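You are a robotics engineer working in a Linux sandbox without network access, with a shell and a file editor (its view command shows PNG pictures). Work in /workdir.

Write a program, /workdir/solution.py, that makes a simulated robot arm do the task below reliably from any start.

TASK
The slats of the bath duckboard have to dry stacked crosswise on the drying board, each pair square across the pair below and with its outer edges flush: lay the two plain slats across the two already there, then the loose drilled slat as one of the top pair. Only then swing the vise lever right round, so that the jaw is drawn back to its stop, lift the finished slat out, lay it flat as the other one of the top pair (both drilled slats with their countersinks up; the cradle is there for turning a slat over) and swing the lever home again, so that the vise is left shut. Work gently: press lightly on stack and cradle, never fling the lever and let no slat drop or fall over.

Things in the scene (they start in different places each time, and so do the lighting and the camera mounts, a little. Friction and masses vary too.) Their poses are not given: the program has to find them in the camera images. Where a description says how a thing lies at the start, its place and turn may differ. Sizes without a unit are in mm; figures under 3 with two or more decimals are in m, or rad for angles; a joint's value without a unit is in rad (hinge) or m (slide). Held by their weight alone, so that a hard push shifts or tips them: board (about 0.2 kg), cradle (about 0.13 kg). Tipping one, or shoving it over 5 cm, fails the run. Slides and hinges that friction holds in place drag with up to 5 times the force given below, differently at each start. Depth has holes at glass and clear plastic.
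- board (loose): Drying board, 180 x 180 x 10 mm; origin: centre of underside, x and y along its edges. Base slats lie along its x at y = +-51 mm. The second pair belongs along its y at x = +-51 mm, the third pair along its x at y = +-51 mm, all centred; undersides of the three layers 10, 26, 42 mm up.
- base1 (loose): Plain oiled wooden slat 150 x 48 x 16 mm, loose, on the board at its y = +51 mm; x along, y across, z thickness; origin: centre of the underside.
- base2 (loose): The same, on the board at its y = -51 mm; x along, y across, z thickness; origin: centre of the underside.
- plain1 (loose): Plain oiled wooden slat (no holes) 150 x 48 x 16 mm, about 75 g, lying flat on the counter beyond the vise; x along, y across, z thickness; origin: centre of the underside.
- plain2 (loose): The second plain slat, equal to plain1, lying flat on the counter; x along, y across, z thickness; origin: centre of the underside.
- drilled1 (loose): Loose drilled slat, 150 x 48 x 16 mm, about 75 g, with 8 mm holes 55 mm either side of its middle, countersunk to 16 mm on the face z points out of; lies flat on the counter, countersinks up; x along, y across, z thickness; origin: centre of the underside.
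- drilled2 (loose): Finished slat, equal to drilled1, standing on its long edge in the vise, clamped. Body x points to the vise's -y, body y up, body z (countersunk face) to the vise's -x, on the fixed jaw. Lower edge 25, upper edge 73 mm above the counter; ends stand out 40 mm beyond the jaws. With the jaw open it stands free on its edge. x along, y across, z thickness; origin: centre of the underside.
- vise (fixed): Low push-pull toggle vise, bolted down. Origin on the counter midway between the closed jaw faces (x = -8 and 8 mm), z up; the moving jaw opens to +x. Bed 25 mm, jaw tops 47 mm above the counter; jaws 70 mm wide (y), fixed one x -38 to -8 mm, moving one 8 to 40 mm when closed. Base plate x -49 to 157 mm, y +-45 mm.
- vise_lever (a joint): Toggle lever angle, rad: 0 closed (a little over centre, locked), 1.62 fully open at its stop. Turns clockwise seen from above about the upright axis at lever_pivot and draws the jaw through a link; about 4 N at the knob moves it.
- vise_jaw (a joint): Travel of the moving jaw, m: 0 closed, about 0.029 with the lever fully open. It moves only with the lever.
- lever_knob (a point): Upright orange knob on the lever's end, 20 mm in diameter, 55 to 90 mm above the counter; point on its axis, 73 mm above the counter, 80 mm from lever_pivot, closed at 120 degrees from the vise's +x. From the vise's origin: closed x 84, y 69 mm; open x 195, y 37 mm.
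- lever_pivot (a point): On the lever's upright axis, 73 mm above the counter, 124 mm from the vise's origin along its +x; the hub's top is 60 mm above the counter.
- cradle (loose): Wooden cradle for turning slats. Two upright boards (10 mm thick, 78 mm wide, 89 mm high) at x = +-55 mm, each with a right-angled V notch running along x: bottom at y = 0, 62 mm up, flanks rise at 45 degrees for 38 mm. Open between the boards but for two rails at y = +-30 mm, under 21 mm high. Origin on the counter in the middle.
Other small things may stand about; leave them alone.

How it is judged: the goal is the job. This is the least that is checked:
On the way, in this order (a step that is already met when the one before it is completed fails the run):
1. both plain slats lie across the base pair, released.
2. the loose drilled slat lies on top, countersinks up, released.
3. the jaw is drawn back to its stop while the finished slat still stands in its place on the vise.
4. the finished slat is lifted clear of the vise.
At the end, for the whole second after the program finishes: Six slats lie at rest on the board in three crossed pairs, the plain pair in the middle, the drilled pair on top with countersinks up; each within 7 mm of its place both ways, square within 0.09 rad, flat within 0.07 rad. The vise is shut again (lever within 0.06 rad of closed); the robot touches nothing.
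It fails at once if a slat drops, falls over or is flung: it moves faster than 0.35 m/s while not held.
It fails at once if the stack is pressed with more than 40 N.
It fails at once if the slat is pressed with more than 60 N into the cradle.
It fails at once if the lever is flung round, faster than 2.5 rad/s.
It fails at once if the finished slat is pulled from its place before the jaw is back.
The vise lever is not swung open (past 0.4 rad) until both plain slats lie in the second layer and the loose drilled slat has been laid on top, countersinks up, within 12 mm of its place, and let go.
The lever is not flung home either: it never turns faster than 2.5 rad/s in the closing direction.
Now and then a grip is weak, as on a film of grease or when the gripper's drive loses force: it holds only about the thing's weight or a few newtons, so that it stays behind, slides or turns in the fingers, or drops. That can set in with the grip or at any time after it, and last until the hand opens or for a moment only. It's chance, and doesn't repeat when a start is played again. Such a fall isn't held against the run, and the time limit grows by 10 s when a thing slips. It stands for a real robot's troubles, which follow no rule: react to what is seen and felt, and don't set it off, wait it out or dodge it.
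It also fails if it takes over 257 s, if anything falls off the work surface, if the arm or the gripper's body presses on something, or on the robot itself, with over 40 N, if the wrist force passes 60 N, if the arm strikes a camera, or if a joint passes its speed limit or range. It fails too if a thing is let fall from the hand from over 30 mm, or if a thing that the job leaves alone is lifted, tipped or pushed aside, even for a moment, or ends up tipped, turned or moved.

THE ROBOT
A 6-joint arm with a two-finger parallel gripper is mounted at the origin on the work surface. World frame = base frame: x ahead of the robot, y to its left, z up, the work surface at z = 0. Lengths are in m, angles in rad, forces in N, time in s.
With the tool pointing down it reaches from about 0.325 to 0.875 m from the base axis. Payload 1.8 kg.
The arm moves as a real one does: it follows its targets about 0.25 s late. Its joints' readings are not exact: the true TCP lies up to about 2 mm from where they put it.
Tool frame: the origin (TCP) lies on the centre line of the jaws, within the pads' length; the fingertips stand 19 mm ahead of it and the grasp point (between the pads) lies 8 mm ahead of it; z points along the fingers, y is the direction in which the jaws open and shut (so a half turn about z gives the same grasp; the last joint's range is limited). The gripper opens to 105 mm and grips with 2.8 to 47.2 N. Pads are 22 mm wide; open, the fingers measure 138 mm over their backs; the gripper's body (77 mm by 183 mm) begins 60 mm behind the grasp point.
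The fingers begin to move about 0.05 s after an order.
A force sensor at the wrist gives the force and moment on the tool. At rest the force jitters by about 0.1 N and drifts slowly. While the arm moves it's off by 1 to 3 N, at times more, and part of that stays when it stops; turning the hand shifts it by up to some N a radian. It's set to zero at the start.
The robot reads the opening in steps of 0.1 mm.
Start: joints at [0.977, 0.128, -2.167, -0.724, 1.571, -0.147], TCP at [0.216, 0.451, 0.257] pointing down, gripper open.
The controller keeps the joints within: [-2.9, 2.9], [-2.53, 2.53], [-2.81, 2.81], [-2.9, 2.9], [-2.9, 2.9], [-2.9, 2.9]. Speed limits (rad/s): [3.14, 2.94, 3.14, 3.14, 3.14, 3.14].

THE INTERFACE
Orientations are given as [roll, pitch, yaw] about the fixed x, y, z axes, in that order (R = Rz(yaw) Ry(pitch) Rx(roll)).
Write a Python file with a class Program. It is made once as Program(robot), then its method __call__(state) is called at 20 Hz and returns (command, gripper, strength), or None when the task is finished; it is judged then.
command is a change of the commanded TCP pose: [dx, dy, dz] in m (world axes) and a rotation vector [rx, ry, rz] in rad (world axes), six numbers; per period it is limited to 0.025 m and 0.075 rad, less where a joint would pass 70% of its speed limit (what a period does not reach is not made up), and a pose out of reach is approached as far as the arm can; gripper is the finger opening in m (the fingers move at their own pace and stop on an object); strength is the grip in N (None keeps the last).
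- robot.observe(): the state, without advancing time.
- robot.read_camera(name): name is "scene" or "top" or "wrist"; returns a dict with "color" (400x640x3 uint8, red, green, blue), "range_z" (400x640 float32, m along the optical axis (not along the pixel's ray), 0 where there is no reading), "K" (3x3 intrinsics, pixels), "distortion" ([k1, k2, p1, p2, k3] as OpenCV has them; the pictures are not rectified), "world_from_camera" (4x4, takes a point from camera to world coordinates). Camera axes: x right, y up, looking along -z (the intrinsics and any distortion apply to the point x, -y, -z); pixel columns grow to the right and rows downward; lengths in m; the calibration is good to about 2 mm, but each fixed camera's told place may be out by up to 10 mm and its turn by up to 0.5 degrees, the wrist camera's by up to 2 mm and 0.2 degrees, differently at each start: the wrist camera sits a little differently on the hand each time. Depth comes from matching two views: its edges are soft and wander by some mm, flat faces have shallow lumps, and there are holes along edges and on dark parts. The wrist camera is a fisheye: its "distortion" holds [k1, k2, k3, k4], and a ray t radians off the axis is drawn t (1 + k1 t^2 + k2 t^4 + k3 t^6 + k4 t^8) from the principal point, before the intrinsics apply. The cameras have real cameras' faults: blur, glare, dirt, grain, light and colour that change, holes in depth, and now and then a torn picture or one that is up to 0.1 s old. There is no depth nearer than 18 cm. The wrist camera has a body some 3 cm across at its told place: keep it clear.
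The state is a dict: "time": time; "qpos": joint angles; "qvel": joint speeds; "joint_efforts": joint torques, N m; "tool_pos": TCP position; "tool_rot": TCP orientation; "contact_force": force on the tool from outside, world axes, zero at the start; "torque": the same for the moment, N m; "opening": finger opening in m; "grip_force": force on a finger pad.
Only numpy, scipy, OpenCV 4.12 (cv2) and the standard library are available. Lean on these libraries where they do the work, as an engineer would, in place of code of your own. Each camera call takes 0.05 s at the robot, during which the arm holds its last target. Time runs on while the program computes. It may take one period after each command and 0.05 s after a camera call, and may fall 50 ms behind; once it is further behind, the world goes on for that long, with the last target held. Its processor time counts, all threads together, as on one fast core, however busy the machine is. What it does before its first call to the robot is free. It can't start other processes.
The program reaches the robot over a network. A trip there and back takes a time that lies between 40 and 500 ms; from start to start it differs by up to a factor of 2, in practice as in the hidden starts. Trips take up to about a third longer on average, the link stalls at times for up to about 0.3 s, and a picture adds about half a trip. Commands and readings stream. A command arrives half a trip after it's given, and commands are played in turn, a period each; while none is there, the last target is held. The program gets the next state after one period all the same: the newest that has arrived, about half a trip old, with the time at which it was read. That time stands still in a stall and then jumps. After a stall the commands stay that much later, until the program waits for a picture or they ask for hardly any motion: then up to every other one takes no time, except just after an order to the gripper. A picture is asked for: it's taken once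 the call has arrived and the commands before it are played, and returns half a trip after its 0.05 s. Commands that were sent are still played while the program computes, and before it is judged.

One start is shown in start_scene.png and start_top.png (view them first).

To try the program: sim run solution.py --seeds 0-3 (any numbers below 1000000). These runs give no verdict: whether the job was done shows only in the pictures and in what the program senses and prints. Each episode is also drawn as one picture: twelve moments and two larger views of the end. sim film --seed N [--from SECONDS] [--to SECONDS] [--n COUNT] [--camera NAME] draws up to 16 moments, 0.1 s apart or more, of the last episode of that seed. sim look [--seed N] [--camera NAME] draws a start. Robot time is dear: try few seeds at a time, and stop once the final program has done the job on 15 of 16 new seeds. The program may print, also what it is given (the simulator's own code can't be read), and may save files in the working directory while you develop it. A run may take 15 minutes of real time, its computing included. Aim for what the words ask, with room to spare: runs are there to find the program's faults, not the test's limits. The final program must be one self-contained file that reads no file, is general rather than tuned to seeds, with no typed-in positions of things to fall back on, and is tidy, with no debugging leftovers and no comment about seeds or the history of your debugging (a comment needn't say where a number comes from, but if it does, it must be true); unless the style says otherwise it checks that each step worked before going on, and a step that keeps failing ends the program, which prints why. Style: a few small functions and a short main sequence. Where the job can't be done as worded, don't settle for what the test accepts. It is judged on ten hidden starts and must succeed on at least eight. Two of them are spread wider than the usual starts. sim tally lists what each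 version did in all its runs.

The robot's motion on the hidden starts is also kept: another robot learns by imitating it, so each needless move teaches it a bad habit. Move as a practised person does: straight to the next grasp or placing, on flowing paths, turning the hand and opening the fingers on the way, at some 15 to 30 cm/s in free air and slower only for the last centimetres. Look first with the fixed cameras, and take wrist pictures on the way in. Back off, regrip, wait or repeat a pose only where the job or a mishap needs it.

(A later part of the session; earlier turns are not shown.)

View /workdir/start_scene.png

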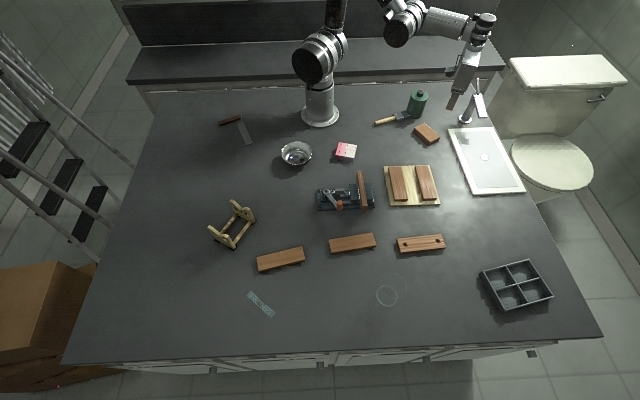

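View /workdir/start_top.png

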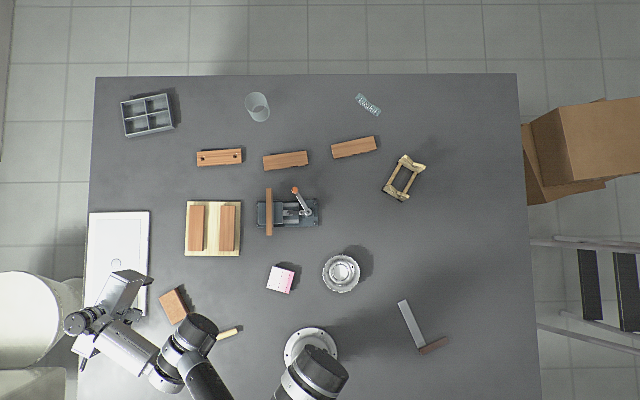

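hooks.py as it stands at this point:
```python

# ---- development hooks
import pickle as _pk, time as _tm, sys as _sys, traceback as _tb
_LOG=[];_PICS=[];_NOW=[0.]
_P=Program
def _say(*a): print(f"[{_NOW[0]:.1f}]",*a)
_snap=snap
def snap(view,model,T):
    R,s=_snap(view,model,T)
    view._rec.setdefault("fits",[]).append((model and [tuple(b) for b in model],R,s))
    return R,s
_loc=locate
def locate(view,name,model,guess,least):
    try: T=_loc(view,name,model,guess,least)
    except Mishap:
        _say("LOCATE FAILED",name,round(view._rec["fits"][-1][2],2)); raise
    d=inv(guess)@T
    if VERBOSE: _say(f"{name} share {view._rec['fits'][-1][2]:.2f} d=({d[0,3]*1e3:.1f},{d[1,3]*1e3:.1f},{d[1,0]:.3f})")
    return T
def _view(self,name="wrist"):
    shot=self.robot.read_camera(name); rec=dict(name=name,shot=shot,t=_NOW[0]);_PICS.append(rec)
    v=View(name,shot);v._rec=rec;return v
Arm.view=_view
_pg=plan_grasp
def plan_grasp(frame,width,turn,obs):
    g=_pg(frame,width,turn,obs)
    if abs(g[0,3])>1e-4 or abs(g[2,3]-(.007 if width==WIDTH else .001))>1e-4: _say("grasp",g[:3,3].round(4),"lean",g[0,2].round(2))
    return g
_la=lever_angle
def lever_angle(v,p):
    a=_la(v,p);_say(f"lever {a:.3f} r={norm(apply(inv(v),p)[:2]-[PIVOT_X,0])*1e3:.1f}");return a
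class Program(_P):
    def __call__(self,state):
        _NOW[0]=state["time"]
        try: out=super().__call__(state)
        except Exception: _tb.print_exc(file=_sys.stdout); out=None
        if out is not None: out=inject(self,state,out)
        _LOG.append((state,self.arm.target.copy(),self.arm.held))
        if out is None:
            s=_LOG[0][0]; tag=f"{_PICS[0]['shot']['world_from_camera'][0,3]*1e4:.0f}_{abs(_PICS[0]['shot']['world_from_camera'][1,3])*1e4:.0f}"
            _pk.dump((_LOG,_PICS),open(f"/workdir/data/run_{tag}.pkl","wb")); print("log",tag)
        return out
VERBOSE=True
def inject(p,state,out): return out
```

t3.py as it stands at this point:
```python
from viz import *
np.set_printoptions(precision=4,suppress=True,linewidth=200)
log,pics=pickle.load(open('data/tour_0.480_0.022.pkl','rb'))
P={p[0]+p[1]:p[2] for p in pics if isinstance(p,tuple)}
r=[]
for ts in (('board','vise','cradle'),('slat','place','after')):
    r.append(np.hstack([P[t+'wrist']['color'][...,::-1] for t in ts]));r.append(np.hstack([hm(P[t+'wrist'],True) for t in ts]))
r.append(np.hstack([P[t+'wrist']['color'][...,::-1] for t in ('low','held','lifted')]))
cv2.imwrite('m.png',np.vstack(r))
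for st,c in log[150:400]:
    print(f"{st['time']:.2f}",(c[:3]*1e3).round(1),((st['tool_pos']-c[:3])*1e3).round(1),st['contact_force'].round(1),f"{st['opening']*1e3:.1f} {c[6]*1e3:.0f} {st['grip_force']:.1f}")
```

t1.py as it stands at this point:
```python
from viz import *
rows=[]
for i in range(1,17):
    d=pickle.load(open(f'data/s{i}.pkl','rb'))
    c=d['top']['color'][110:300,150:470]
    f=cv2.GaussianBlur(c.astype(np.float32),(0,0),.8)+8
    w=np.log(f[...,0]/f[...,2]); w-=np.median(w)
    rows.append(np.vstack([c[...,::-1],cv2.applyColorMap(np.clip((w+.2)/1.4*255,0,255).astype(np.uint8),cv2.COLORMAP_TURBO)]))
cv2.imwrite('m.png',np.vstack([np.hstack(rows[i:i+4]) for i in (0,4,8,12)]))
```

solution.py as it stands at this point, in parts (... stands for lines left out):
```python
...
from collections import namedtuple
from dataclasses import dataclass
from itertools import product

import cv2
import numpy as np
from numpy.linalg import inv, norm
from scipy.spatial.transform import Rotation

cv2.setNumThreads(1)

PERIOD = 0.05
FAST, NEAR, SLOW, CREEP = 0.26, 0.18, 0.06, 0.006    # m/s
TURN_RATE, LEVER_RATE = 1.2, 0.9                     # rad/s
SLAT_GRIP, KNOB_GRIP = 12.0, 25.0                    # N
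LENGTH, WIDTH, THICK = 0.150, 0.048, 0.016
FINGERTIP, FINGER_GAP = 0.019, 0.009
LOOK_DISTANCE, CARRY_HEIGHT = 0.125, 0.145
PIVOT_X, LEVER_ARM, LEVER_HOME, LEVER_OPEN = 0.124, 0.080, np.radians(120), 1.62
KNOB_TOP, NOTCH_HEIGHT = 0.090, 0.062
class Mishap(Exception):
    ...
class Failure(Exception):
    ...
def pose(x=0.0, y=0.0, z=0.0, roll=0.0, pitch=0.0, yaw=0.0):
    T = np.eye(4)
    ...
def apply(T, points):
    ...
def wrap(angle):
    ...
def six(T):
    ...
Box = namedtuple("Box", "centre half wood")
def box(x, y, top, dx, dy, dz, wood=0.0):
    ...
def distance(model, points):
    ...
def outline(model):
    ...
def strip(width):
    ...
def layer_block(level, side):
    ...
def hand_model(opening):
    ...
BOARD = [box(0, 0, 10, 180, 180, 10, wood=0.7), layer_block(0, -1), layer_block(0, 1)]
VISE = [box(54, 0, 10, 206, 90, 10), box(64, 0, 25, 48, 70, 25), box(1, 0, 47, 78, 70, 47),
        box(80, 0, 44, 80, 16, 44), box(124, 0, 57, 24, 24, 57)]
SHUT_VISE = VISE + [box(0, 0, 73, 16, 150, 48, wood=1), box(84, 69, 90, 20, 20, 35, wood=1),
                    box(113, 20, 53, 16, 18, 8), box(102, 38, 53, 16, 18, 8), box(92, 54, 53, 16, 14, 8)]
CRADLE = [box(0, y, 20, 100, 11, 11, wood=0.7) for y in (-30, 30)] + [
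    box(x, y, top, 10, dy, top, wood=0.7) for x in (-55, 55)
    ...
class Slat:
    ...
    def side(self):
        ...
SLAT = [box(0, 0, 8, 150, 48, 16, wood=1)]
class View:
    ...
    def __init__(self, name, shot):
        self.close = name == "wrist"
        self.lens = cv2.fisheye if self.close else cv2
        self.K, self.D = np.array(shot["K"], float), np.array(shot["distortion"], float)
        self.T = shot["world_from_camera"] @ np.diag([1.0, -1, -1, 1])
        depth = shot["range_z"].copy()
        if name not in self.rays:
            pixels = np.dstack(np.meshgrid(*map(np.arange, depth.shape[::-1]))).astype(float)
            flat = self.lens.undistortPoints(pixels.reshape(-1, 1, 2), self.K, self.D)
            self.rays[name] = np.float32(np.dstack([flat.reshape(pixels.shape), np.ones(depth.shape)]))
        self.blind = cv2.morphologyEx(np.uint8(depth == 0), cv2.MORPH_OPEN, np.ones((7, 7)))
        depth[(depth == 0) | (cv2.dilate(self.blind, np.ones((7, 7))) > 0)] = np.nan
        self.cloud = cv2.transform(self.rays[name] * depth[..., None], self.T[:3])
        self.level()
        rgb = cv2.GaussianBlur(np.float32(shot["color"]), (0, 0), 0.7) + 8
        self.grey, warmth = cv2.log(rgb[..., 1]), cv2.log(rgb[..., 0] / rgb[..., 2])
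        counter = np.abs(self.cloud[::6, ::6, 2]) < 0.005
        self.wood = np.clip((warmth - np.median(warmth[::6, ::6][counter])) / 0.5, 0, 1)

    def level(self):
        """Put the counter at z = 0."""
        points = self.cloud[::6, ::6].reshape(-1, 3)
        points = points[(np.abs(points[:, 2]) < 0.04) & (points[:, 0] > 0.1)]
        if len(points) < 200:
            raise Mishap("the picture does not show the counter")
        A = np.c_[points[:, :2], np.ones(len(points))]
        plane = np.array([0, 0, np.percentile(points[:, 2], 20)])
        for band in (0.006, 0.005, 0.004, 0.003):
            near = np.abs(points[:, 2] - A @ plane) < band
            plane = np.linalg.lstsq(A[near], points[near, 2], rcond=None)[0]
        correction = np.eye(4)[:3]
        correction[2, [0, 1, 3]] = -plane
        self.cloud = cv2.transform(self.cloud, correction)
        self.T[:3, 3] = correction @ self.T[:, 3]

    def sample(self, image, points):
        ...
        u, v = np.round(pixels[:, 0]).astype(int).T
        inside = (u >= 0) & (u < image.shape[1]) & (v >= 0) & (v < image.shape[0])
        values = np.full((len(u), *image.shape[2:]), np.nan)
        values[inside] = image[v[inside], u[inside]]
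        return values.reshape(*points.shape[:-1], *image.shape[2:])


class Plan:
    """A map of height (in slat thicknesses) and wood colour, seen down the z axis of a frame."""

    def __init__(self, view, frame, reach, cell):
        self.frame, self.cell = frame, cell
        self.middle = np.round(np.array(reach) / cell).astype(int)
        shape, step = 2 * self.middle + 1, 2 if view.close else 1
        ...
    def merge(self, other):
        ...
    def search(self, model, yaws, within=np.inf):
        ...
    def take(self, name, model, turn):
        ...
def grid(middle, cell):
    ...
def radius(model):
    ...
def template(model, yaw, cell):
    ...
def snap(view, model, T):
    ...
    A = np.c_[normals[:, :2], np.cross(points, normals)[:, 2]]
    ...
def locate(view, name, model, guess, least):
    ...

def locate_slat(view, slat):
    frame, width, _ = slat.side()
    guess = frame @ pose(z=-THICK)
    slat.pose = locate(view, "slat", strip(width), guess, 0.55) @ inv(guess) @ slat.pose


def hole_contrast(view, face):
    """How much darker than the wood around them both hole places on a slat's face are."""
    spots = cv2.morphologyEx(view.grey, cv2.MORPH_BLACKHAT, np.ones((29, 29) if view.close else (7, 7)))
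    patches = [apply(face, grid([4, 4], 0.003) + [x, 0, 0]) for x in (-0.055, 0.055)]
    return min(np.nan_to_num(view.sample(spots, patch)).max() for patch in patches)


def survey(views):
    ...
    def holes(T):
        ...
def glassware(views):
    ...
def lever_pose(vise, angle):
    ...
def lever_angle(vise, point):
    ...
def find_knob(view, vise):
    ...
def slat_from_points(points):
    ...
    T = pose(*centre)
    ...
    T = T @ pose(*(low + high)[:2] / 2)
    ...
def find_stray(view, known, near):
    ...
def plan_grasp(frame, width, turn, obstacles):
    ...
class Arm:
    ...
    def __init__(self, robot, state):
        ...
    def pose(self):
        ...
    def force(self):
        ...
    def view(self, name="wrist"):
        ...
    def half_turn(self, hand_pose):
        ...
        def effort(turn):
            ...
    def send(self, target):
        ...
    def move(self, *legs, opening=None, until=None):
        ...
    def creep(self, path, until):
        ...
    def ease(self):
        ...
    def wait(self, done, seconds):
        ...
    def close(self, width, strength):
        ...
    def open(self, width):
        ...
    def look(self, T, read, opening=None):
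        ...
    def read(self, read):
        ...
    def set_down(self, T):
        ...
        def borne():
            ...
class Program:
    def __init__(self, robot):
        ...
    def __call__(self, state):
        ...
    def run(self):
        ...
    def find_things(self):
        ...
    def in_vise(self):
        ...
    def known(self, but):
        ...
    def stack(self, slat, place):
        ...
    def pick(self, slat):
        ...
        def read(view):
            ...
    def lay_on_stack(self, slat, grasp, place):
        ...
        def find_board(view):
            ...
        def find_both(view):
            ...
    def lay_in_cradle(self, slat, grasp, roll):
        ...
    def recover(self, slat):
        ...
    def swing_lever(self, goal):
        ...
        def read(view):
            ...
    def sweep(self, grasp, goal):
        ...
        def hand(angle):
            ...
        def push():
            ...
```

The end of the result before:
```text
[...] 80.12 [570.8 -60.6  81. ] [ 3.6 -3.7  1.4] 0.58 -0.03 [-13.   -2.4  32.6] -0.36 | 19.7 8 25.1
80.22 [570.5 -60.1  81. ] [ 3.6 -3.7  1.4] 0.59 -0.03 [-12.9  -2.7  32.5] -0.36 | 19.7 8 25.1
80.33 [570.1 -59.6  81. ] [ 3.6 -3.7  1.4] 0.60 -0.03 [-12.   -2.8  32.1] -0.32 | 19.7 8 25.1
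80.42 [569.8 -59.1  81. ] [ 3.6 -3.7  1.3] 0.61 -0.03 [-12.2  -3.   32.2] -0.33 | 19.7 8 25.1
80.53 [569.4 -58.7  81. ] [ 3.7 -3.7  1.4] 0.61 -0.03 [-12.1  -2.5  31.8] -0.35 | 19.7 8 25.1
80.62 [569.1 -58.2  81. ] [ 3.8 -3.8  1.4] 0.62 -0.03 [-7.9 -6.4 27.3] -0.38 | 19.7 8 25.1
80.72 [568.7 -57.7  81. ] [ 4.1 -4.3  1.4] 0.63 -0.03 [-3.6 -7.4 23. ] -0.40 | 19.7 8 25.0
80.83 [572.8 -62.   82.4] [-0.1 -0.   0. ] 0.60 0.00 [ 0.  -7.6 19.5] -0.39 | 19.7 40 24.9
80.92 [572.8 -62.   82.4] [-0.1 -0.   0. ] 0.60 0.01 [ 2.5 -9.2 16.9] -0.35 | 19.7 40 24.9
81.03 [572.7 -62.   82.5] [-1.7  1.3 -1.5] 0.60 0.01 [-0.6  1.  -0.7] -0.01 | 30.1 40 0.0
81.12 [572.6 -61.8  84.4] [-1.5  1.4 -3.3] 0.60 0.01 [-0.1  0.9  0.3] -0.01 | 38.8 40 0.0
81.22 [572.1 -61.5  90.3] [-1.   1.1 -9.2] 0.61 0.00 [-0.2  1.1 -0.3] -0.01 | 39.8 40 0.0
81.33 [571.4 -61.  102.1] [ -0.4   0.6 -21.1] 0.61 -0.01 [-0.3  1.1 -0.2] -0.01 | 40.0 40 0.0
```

```bash
cd /workdir; rm data/run_3689_149.pkl; cat > ov.py <<'E'
import pickle,sys,numpy as np,cv2
from solution import *
def load(tag):
    log,pics=pickle.load(open(f'data/run_{tag}.pkl','rb'))
    for p in pics:
        s=p['shot']
        if s['color'].ndim==1:
            s['color']=cv2.imdecode(s['color'],1);s['range_z']=np.float32(cv2.imdecode(s['range_z'],-1))/1e4
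    return log,pics
def draw(p,fits=None,k=1.5):
    v=View(p['name'],p['shot']);im=cv2.resize(p['shot']['color'][...,::-1],None,fx=k,fy=k,interpolation=cv2.INTER_CUBIC)
    im=np.uint8(255*(im/255.)**.7)
    for m,T,s in (fits if fits is not None else p.get('fits',[])):
        P=apply(inv(v.T)@T,outline([Box(*b) for b in m])[0])
        px=v.lens.projectPoints(P.reshape(-1,1,3),np.zeros(3),np.zeros(3),v.K,v.D)[0][:,0]
        for u in np.round((px+.5)*k-.5).astype(int): cv2.circle(im,tuple(map(int,u)),1,(0,255,0) if len(m)>1 else (255,255,0),-1)
    cv2.putText(im,f"{p['t']:.1f}",(int(130*k),25),0,.8,(0,255,255),2)
    return im
def sheet(ims,n,path='m.png'):
    ims=list(ims);ims+=[0*ims[0]]*(-len(ims)%n)
    cv2.imwrite(path,np.vstack([np.hstack(ims[i:i+n]) for i in range(0,len(ims),n)]))
if __name__=='__main__':
    log,pics=load(sys.argv[1]);a,b=map(float,sys.argv[2:4])
    sheet([draw(p)[:,180:820] for p in pics if a<=p['t']<=b],3)
E
python3 ov.py 3864_447 33 70; sim film --seed 1 --from 60 --to 76 --n 16 --camera wrist
```

View /workdir/m.png

```text
picture: /workdir/pics/part_0_1.png
```

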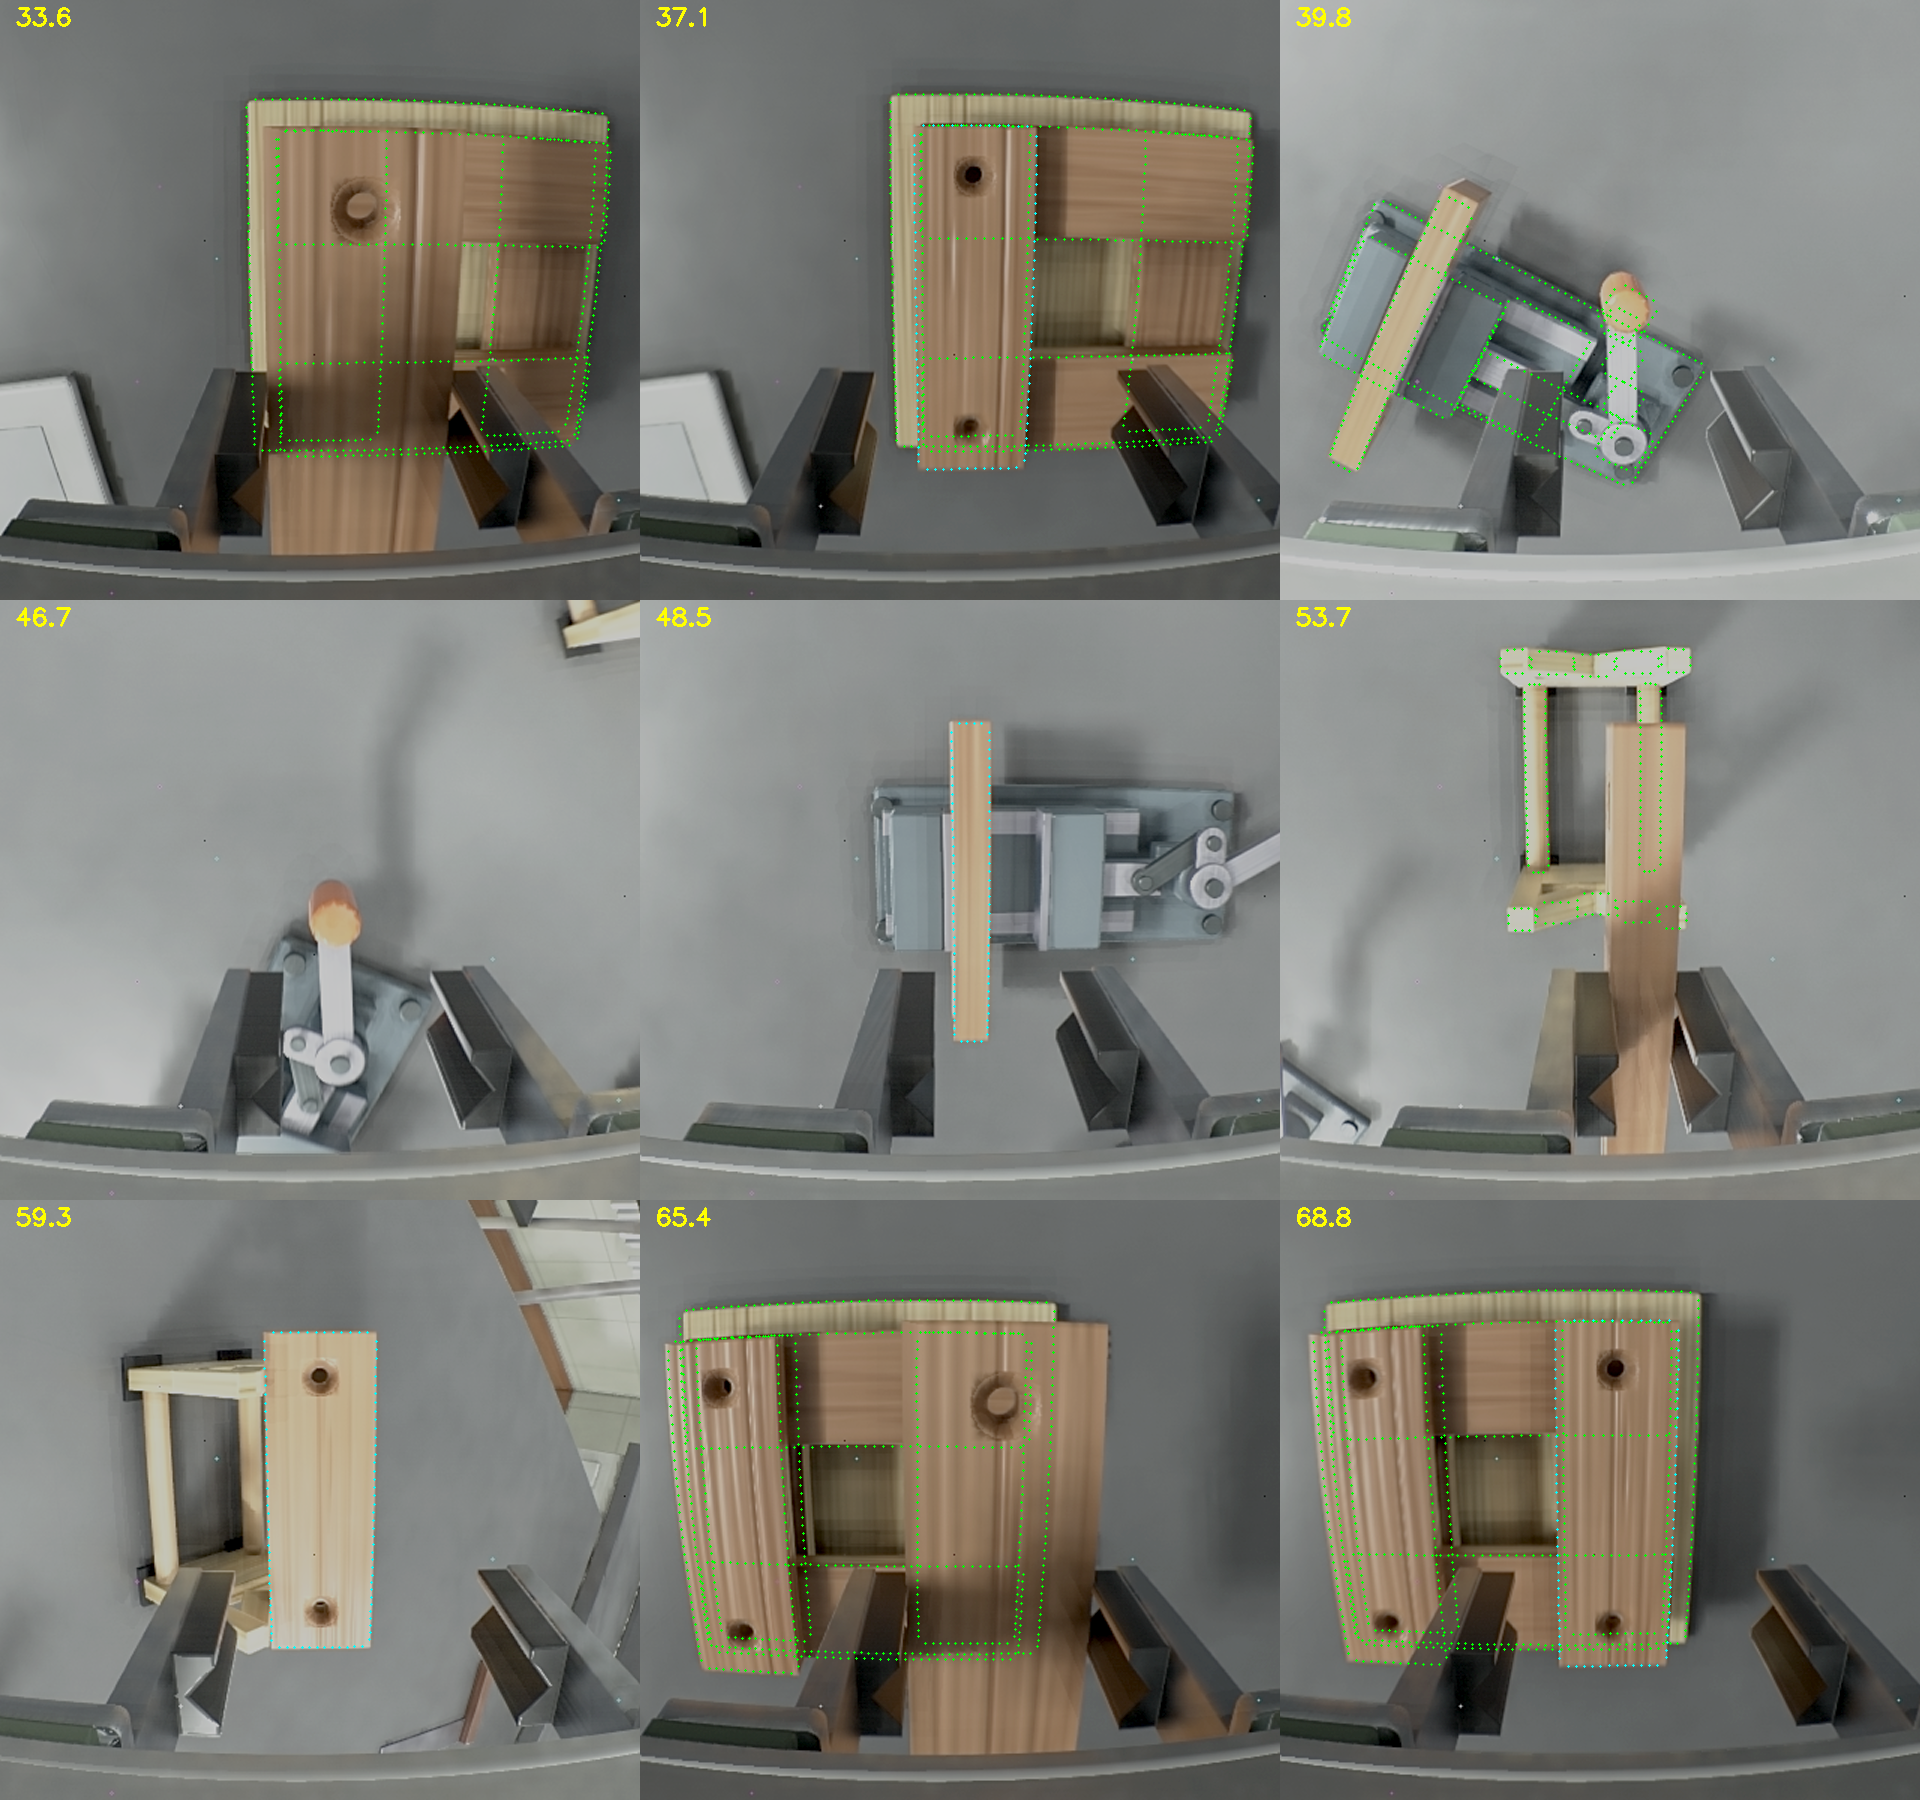

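```bash
cd /workdir; cat > t6.py <<'E'
from ov import *
np.set_printoptions(precision=1,suppress=True,linewidth=200)
log,pics=load('3864_447')
def raw(s):
    lv=View.level;View.level=lambda s:None
    v=View('wrist',s);View.level=lv;return v
def rep(s,t):
    v=View('wrist',s);z=raw(s).cloud[...,2];z=np.where(np.abs(v.cloud[...,2])<.003,z,np.nan)
    import warnings;warnings.simplefilter('ignore')
    g=np.nanmedian(z[:300].reshape(3,100,5,128).transpose(0,2,1,3).reshape(3,5,-1),2)*1e3
    print(t,f"camz {s['world_from_camera'][2,3]:.3f} shift {(v.T[2,3]-s['world_from_camera'][2,3])*1e3:.1f}",*g)
for p in pics[2:]: rep(p['shot'],round(p['t'],1))
for f in ('0.480_0.022','0.487_0.078'):
  l,pp=pickle.load(open(f'data/tour_{f}.pkl','rb'))
  for p in pp:
    if isinstance(p,tuple) and p[1]=='wrist' and p[0] not in('low','held'): rep(p[2],p[0])
for i in range(1,9): rep(pickle.load(open(f'data/s{i}.pkl','rb'))['wrist'],i)
E
python3 t6.py
```

View /workdir/pics/part_0_1.png

```text
3.4 camz 0.285 shift 1.7 [-1.  -1.5 -1.7 -1.9 -2.2] [-1.1 -1.6 -1.8 -2.1 -2.3] [-1.4 -1.6 -1.7 -2.1 -2.6]
7.9 camz 0.287 shift 1.6 [-0.9 -1.2 -1.5 -2.  -2.4] [-0.9 -1.1  nan -2.1 -2.4] [-0.9 -1.3  nan -2.2 -2.7]
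11.3 camz 0.290 shift 1.7 [-0.9 -1.2 -1.6 -2.  -2.4] [-1.  -1.   nan -2.  -2.4] [-1.  -1.1  nan -2.1 -2.7]
14.8 camz 0.284 shift 1.8 [-1.9 -1.9 -1.7 -1.6 -1.5] [-2.1 -2.  -1.9 -1.8 -1.6] [-2.2 -2.  -1.8 -1.8 -1.7]
21.4 camz 0.284 shift 1.5 [-0.7 -1.2 -1.4 -1.9 -2.3] [-0.8 -1.3 -1.4  nan -2.4] [-0.8 -1.3 -1.3  nan -2.6]
24.7 camz 0.288 shift 1.5 [-0.7 -1.2 -1.4 -1.8 -2.3] [-0.8 -1.2 -1.4  nan -2.4] [-0.8 -1.2 -1.3  nan -2.6]
27.6 camz 0.284 shift 1.8 [-1.7 -1.7 -1.7 -1.8 -1.7] [-1.8 -1.8 -1.9 -1.9 -1.9] [-1.9 -2.  -1.8 -2.  -2.1]
33.6 camz 0.303 shift 2.1 [-1.4 -1.9 -2.2 -2.7 -3.2] [-1.  -1.5 -1.6  nan -2.8] [-0.6 -1.2 -1.3 -1.7 -2.4]
37.1 camz 0.303 shift 2.1 [-1.4 -1.9 -2.2 -2.7 -3.2] [-1.1 -1.5 -1.7  nan -2.8] [-0.5 -1.1 -1.2  0.1 -2.5]
39.8 camz 0.337 shift 1.5 [-0.6 -1.1 -1.5 -2.  -2.5] [-0.6 -1.  -1.5 -2.  -2.5] [-0.5 -1.  -1.6 -2.1 -2.9]
46.7 camz 0.316 shift 1.9 [-1.2 -1.7 -2.1 -2.5 -3. ] [-0.9 -1.3 -1.7 -2.1 -2.6] [-0.2 -0.9 -1.3 -1.7 -2.3]
48.5 camz 0.343 shift 1.5 [-0.4 -1.1 -1.5 -2.2 -2.9] [-0.4 -0.9 -1.3 -2.1 -2.7] [-0.  -0.7 -1.1 -1.8 -2.7]
53.7 camz 0.348 shift 1.8 [-0.6 -1.4 -1.8 -2.4 -3.2] [-0.4 -1.1 -1.4 -2.3 -2.9] [-0.  -0.8 -1.1 -2.  -2.9]
59.3 camz 0.275 shift 2.3 [ -2.7  -3.1  -3.6  -4.6 -10.4] [-2.3 -2.4 -2.8 -4.3 -7.9] [-1.9 -2.2 -2.4 -3.3 -5.6]
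65.4 camz 0.301 shift 1.9 [-1.2 -1.7 -2.  -2.5 -3.1] [-0.8 -0.9  nan -2.3 -2.5] [-0.4 -0.7  nan -1.9 -2.4]
68.8 camz 0.302 shift 1.9 [-1.2 -1.7 -2.1 -2.5 -3.1] [-0.8 -1.   nan -2.2 -2.6] [-0.4 -0.6 -1.  -1.8 -2.4]
71.6 camz 0.335 shift 1.9 [-1.1 -1.7 -2.  -2.5 -3.1] [-0.7 -1.3 -1.7 -2.2 -2.7] [-0.1 -0.8 -1.2 -1.7 -2.4]
76.7 camz 0.316 shift 1.7 [-0.6 -1.2 -1.6 -2.2 -2.8] [-0.6 -1.2 -1.6 -2.1 -2.7] [-0.4 -0.8 -1.4 -2.1 -2.8]
82.0 camz 0.315 shift 1.5 [-0.6 -1.1 -1.5 -2.  -2.4] [-0.8 -1.2 -1.6 -2.  -2.5] [-0.7 -1.1 -1.6 -2.  -2.7]
board0 camz 0.317 shift -2.1 [3.  2.5 2.2 1.8 1.4] [2.7 2.4 nan 1.5 1.2] [2.8 2.3 2.6 1.6 1.1]
board camz 0.308 shift -2.0 [2.7 2.4 2.1 1.8 1.4] [2.6 2.3 nan 1.5 1.3] [2.6 2.2 3.1 1.5 1. ]
vise0 camz 0.325 shift -2.2 [3.3 2.8 2.1 1.6 1.1] [3.4 2.8 2.3 1.5 1. ] [3.6 3.  2.2 1.7 1.1]
vise camz 0.327 shift -2.2 [3.3 2.7 2.2 1.6 1. ] [3.4 2.9 2.3 1.6 1. ] [3.7 3.2 2.3 1.7 1.1]
cradle0 camz 0.342 shift -2.0 [3.2 2.4 2.  1.3 0.6] [3.5 2.7 2.2 1.6 0.9] [3.9 3.  2.4 1.7 0.9]
cradle camz 0.337 shift -2.0 [3.1 2.4 2.  1.4 0.6] [3.4 2.6 2.3 1.5 0.8] [4.  2.9 2.4 1.7 0.9]
slat0 camz 0.279 shift -1.7 [2.7 2.  1.8 1.5 1.2] [2.7 1.9 1.7 1.3 1. ] [2.2 1.8 1.5 1.2 0.8]
slat camz 0.277 shift -1.7 [2.6 1.9 1.8 1.4 1.2] [2.8 1.8 1.7 1.3 1. ] [2.1 1.8 1.6 1.2 0.8]
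lifted camz 0.255 shift -1.6 [2.4 1.8 1.6 1.3 1. ] [nan 1.7 1.6 1.1 0.9] [2.1 1.6 1.6 1.  0.7]
place0 camz 0.278 shift -1.8 [2.5 2.2 2.  1.5 1.3] [2.3 nan nan 1.4 1.1] [2.3 2.1 nan 1.2 0.9]
place camz 0.277 shift -1.7 [2.4 2.1 1.9 1.6 1.3] [2.3 2.3 nan 1.3 1.1] [2.2 2.1 nan 1.2 0.9]
after0 camz 0.275 shift -1.8 [2.4 2.1 1.9 1.5 1.3] [2.2 2.3 nan 1.4 1.1] [2.2 2.1 nan 1.3 0.9]
after camz 0.295 shift -1.9 [2.6 2.3 2.1 1.7 1.4] [2.5 2.3 nan 1.5 1.2] [2.4 2.1 nan 1.4 1. ]
board0 camz 0.312 shift -1.3 [1.4 1.4 1.4 1.4 1.3] [1.2 1.2 nan 1.1 1.1] [1.  1.1 2.2 1.1 0.9]
board camz 0.307 shift -1.3 [1.4 1.4 1.4 1.4 1.3] [1.2 1.2 nan 1.1 1.2] [1.  1.  1.4 1.1 1. ]
vise0 camz 0.323 shift -1.2 [1.8 1.5 1.2 0.9 0.6] [2.5 1.6 1.4 0.9 0.6] [2.4 1.7 1.4 1.1 0.6]
vise camz 0.327 shift -1.2 [1.7 1.4 1.1 0.9 0.5] [1.9 1.5 1.5 0.9 0.6] [2.4 1.8 1.4 1.1 0.7]
cradle0 camz 0.342 shift -1.1 [1.6 1.3 1.  0.7 0.3] [1.9 1.4 1.2 0.8 0.4] [2.  1.6 1.3 0.9 0.4]
cradle camz 0.338 shift -1.0 [1.6 1.2 0.9 0.7 0.2] [1.9 1.3 1.2 0.8 0.4] [2.  1.6 1.3 0.9 0.4]
slat0 camz 0.278 shift -0.9 [1.2 1.  0.9 0.9 0.7] [1.1 0.9 0.9 0.7 0.6] [0.9 0.7 0.7 0.6 0.4]
slat camz 0.277 shift -0.8 [1.1 1.  0.9 0.8 0.7] [0.9 0.8 0.9 0.7 0.6] [0.8 0.7 0.7 0.5 0.4]
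lifted camz 0.252 shift -0.8 [1.1 0.9 0.8 0.7 0.6] [0.9 0.8 0.8 0.6 0.5] [1.1 0.7 0.7 0.5 0.4]
place0 camz 0.278 shift -1.1 [1.2 1.2 1.2 1.1 1.1] [1.1 nan nan 1.  0.9] [0.8 1.9 nan 0.8 0.7]
place camz 0.276 shift -1.1 [1.2 1.2 1.2 1.2 1.1] [1.  1.5 nan 1.  1. ] [0.8 1.  nan 0.8 0.8]
after0 camz 0.275 shift -1.0 [1.2 1.2 1.2 1.1 1.1] [1.  1.6 nan 1.  1. ] [0.8 1.  nan 0.8 0.7]
after camz 0.295 shift -1.1 [1.3 1.3 1.3 1.2 1.2] [1.  1.2 nan 1.  1. ] [0.9 1.  2.5 0.8 0.8]
1 camz 0.392 shift -2.7 [4.2 3.5 2.6 1.9 1. ] [4.1 3.3 2.7 2.1 1. ] [4.5 3.6 2.8 2.1 1.1]
2 camz 0.392 shift -1.0 [ 2.1  1.6  0.9  0.4 -0.3] [ 2.1  1.5  0.9  0.3 -0. ] [ 2.1  1.5  0.9  0.4 -0.2]
3 camz 0.392 shift -1.7 [ 3.2  2.6  1.7  0.8 -0. ] [3.4 2.5 1.7 1.  0.1] [ 3.6  2.9  2.   1.2 -0.1]
4 camz 0.392 shift 1.4 [ 0.1 -0.5 -1.5 -2.2 -3. ] [ 0.1 -0.7 -1.3 -2.  -2.1] [ 0.4 -0.4 -1.2 -1.8 -2.9]
5 camz 0.392 shift -1.3 [2.3 1.8 1.2 0.9 0.3] [2.2 1.7 1.3 1.  0.5] [2.3 1.8 1.3 1.  0.5]
6 camz 0.392 shift -4.3 [5.8 5.1 4.2 3.5 2.7] [5.9 5.  4.3 4.  2.7] [6.1 5.3 4.5 3.9 2.7]
7 camz 0.392 shift -1.4 [2.2 1.9 1.4 1.  0.5] [2.3 1.8 1.5 1.1 0.8] [2.3 2.  1.7 1.2 1. ]
8 camz 0.392 shift -3.0 [4.2 3.7 3.1 2.6 2. ] [4.  3.5 3.  2.5 1.9] [4.  3.5 2.7 2.4 2.2]
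```

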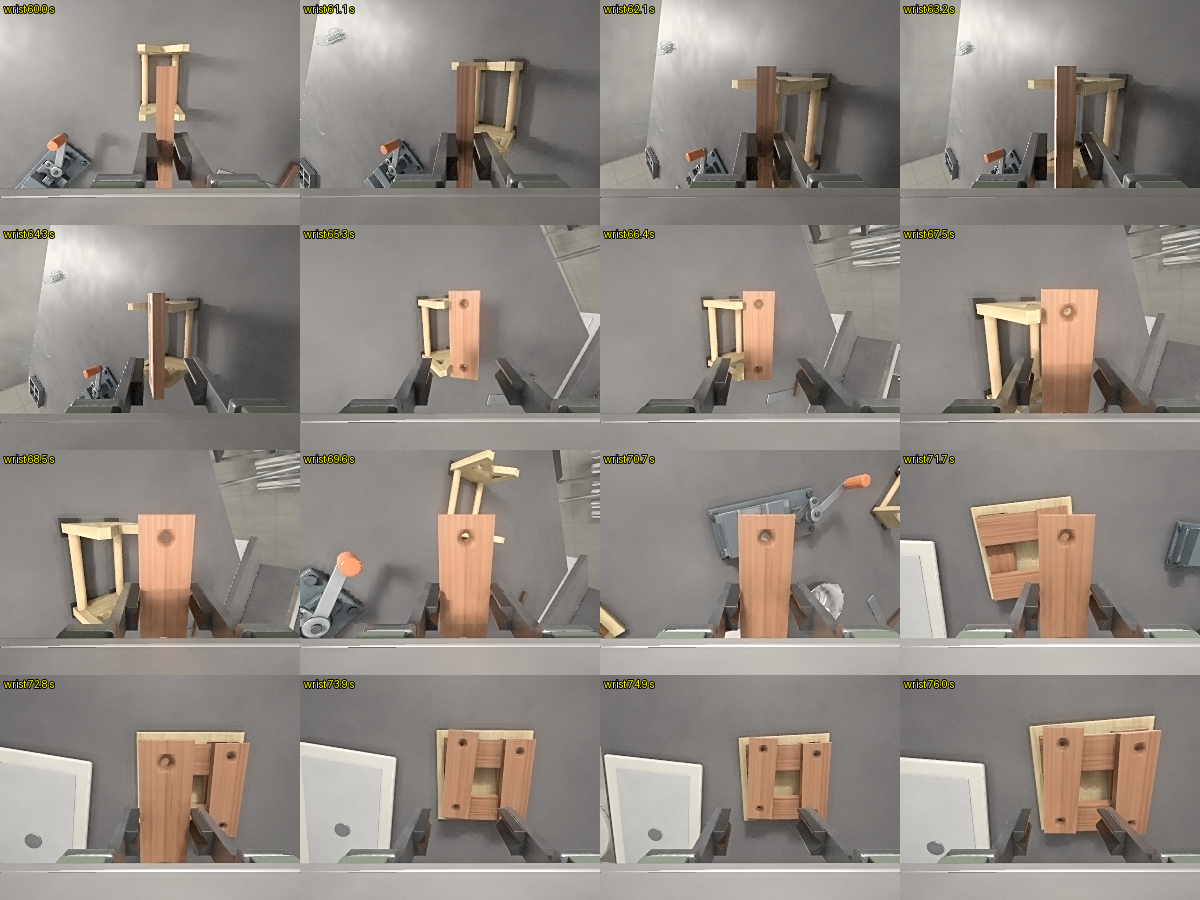

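```bash
cd /workdir; python3 - <<'E'
s=open('solution.py').read()
def rep(a,b):
    global s
    assert s.count(a)==1,a
    s=s.replace(a,b)
def between(a,b,new):
    global s
    i=s.index(a);j=s.index(b,i);s=s[:i]+new+s[j:]
rep("from scipy.spatial.transform","from scipy.ndimage import map_coordinates\nfrom scipy.optimize import least_squares\nfrom scipy.spatial.transform")
rep("""        self.cloud = cv2.transform(self.rays[name] * depth[..., None], self.T[:3])
        self.level()
""","""        depth *= self.depth_scale(self.rays[name], depth)
        self.cloud = cv2.transform(self.rays[name] * depth[..., None], self.T[:3])
""")
between("    def level(self):","class Plan:",'''    def depth_scale(self, rays, depth):
        """The factor on depth, per pixel, that puts the counter at z = 0."""
        x, _, z = apply(self.T, (rays[::6, ::6] * depth[::6, ::6, None]).reshape(-1, 3)).T
        low = (np.abs(z) < 0.04) & (x > 0.1)
        if low.sum() < 200:
            raise Mishap("the picture does not show the counter")
        A, z, height = rays[::6, ::6].reshape(-1, 3)[low], z[low], self.T[2, 3]
        fit = np.array([0, 0, np.percentile(z, 20)])
        for band in (0.006, 0.005, 0.004, 0.003):
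            near = np.abs(z - A @ fit) < band
            fit = np.linalg.lstsq(A[near], z[near], rcond=None)[0]
        return height / (height - rays @ np.float32(fit))

    def project(self, points):
        """Columns and rows at which world points appear."""
        local = apply(inv(self.T), points).reshape(-1, 1, 3)
        return self.lens.projectPoints(local, np.zeros(3), np.zeros(3), self.K, self.D)[0][:, 0].T

    def sample(self, image, points):
        """The image's values where world points appear; NaN outside the picture."""
        u, v = np.round(self.project(points)).astype(int)
        inside = (u >= 0) & (u < image.shape[1]) & (v >= 0) & (v < image.shape[0])
        values = np.full((len(u), *image.shape[2:]), np.nan)
        values[inside] = image[v[inside], u[inside]]
        return values.reshape(*points.shape[:-1], *image.shape[2:])


''')
rep("def hole_contrast(",'''def held_shift(view, hand, grasp, width):
    """How far the held slat is from where the grasp has it: x, y, z and pitch in its side's frame.

    The slat is too near for depth, so its outline is that of the blind patch ahead of the fingers.
    """
    inside, outside = (cv2.distanceTransform(mask, cv2.DIST_L2, 5) for mask in (view.blind, 1 - view.blind))
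    side, edge = hand @ inv(grasp), outside - inside
    points = outline(strip(width))[0] - [0, 0, THICK]
    points = points[(apply(inv(grasp), points)[:, 0] > 0.02) & (view.project(apply(side, points))[1] > 10)]

    def misfit(shift):
        columns, rows = view.project(apply(side @ pose(*shift[:3], pitch=shift[3]), points))
        return np.r_[map_coordinates(edge, [rows, columns], float, order=1, mode="nearest"), shift * [50, 50, 200, 10]]

    return least_squares(misfit, np.zeros(4), loss="soft_l1", f_scale=2, x_scale=[1, 1, 1, 20], max_nfev=15)


def hole_contrast(''')
open('solution.py','w').write(s)
E
cat > t7.py <<'E'
from ov import *
import time
np.set_printoptions(precision=2,suppress=True,linewidth=200)
log,pics=load('3864_447')
def hand_at(s,s0,st0): return s['world_from_camera']@inv(s0['world_from_camera'])@pose(*st0['tool_pos'],*st0['tool_rot'])
d=pickle.load(open('data/s4.pkl','rb'))
for p in pics:
    if round(p['t'],1) in (7.9,21.4,33.6,65.4,53.7):
        v=View('wrist',p['shot']);H=hand_at(p['shot'],d['wrist'],d['state']);e=round(p['t'],1)==53.7
        t=time.process_time();r=held_shift(v,H,pose(z=.0025 if e else .0085,roll=np.pi),THICK if e else WIDTH)
        print(p['t'],r.x*[1e3,1e3,1e3,1],r.fun[:-4].std(),r.nfev,time.process_time()-t)
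    for m,T,s in p.get('fits',[]):
        m=[Box(*b) for b in m];v=View('wrist',p['shot']);T2,s2=snap(v,m,T);print('   ',round(p['t'],1),len(m),(inv(T)@T2)[:2,3]*1e3,round(s,2),round(s2,2))
for f in ('0.480_0.022','0.487_0.078'):
  l,pp=pickle.load(open(f'data/tour_{f}.pkl','rb'));P={p[0]+p[1]:p for p in pp if isinstance(p,tuple)}
  for k in ('lifted','place0','place'):
    s=P[k+'wrist'][2];H=hand_at(s,P['heldwrist'][2],P['heldwrist'][3])
    r=held_shift(View('wrist',s),H,pose(z=.0085,roll=np.pi),WIDTH);print(k,r.x*[1e3,1e3,1e3,1],r.fun[:-4].std())
E
python3 t7.py
```

```text
    3.4 1 [0.37 0.09] 1.0 1.0
7.9167 [0.39 0.04 0.28 0.02] 1.7638186021708122 7 0.01934468499999986
    7.9 3 [-0.66 -0.15] 0.51 0.5
    11.3 3 [-0.37 -0.22] 0.65 0.65
    11.3 1 [0.49 0.17] 1.0 1.0
    14.8 1 [0.59 0.17] 1.0 1.0
21.375 [ 0.9   0.38 -0.53  0.01] 1.6062932427121868 15 0.020005256000000138
    21.4 4 [0.6  0.02] 0.31 0.32
    24.7 4 [ 0.37 -0.26] 0.45 0.44
    24.7 1 [0.3  0.14] 0.99 0.99
    27.6 1 [0.75 0.14] 1.0 0.98
33.6417 [ 0.91  0.44 -7.   -0.12] 1.8152627441896017 15 0.022736684999999923
    33.6 5 [ 0.05 -0.59] 0.26 0.27
    37.1 5 [-0.2  -0.45] 0.39 0.38
    37.1 1 [0.43 0.14] 1.0 1.0
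    39.8 10 [0.06 0.5 ] 0.48 0.48
    48.5 1 [-0.74 -0.09] 0.93 0.94
53.7167 [ 1.38  1.21  2.21 -0.04] 1.7531373280662976 15 0.01879865199999986
    53.7 12 [-0.08  0.15] 0.52 0.49
    59.3 1 [-0.43 -1.73] 0.83 0.82
65.4 [ 1.27  0.58 -0.41 -0.02] 1.6373186181451216 8 0.014751773999999829
    65.4 6 [-0.06  0.72] 0.25 0.26
    68.8 6 [-0.08  0.46] 0.3 0.29
    68.8 1 [-0.56 -0.22] 0.98 0.99
lifted [ 0.77  2.05 -1.13 -0.08] 1.3236272985054272
place0 [ 0.35  1.89 -1.09 -0.03] 1.72169340470425
place [0.31 2.05 2.96 0.02] 1.9146044315212576
lifted [ 2.16  1.56  1.42 -0.01] 1.503917667351388
place0 [2.67 1.65 3.58 0.04] 1.711164676002983
place [ 2.31  1.45  1.61 -0.01] 1.8900680417466977
```

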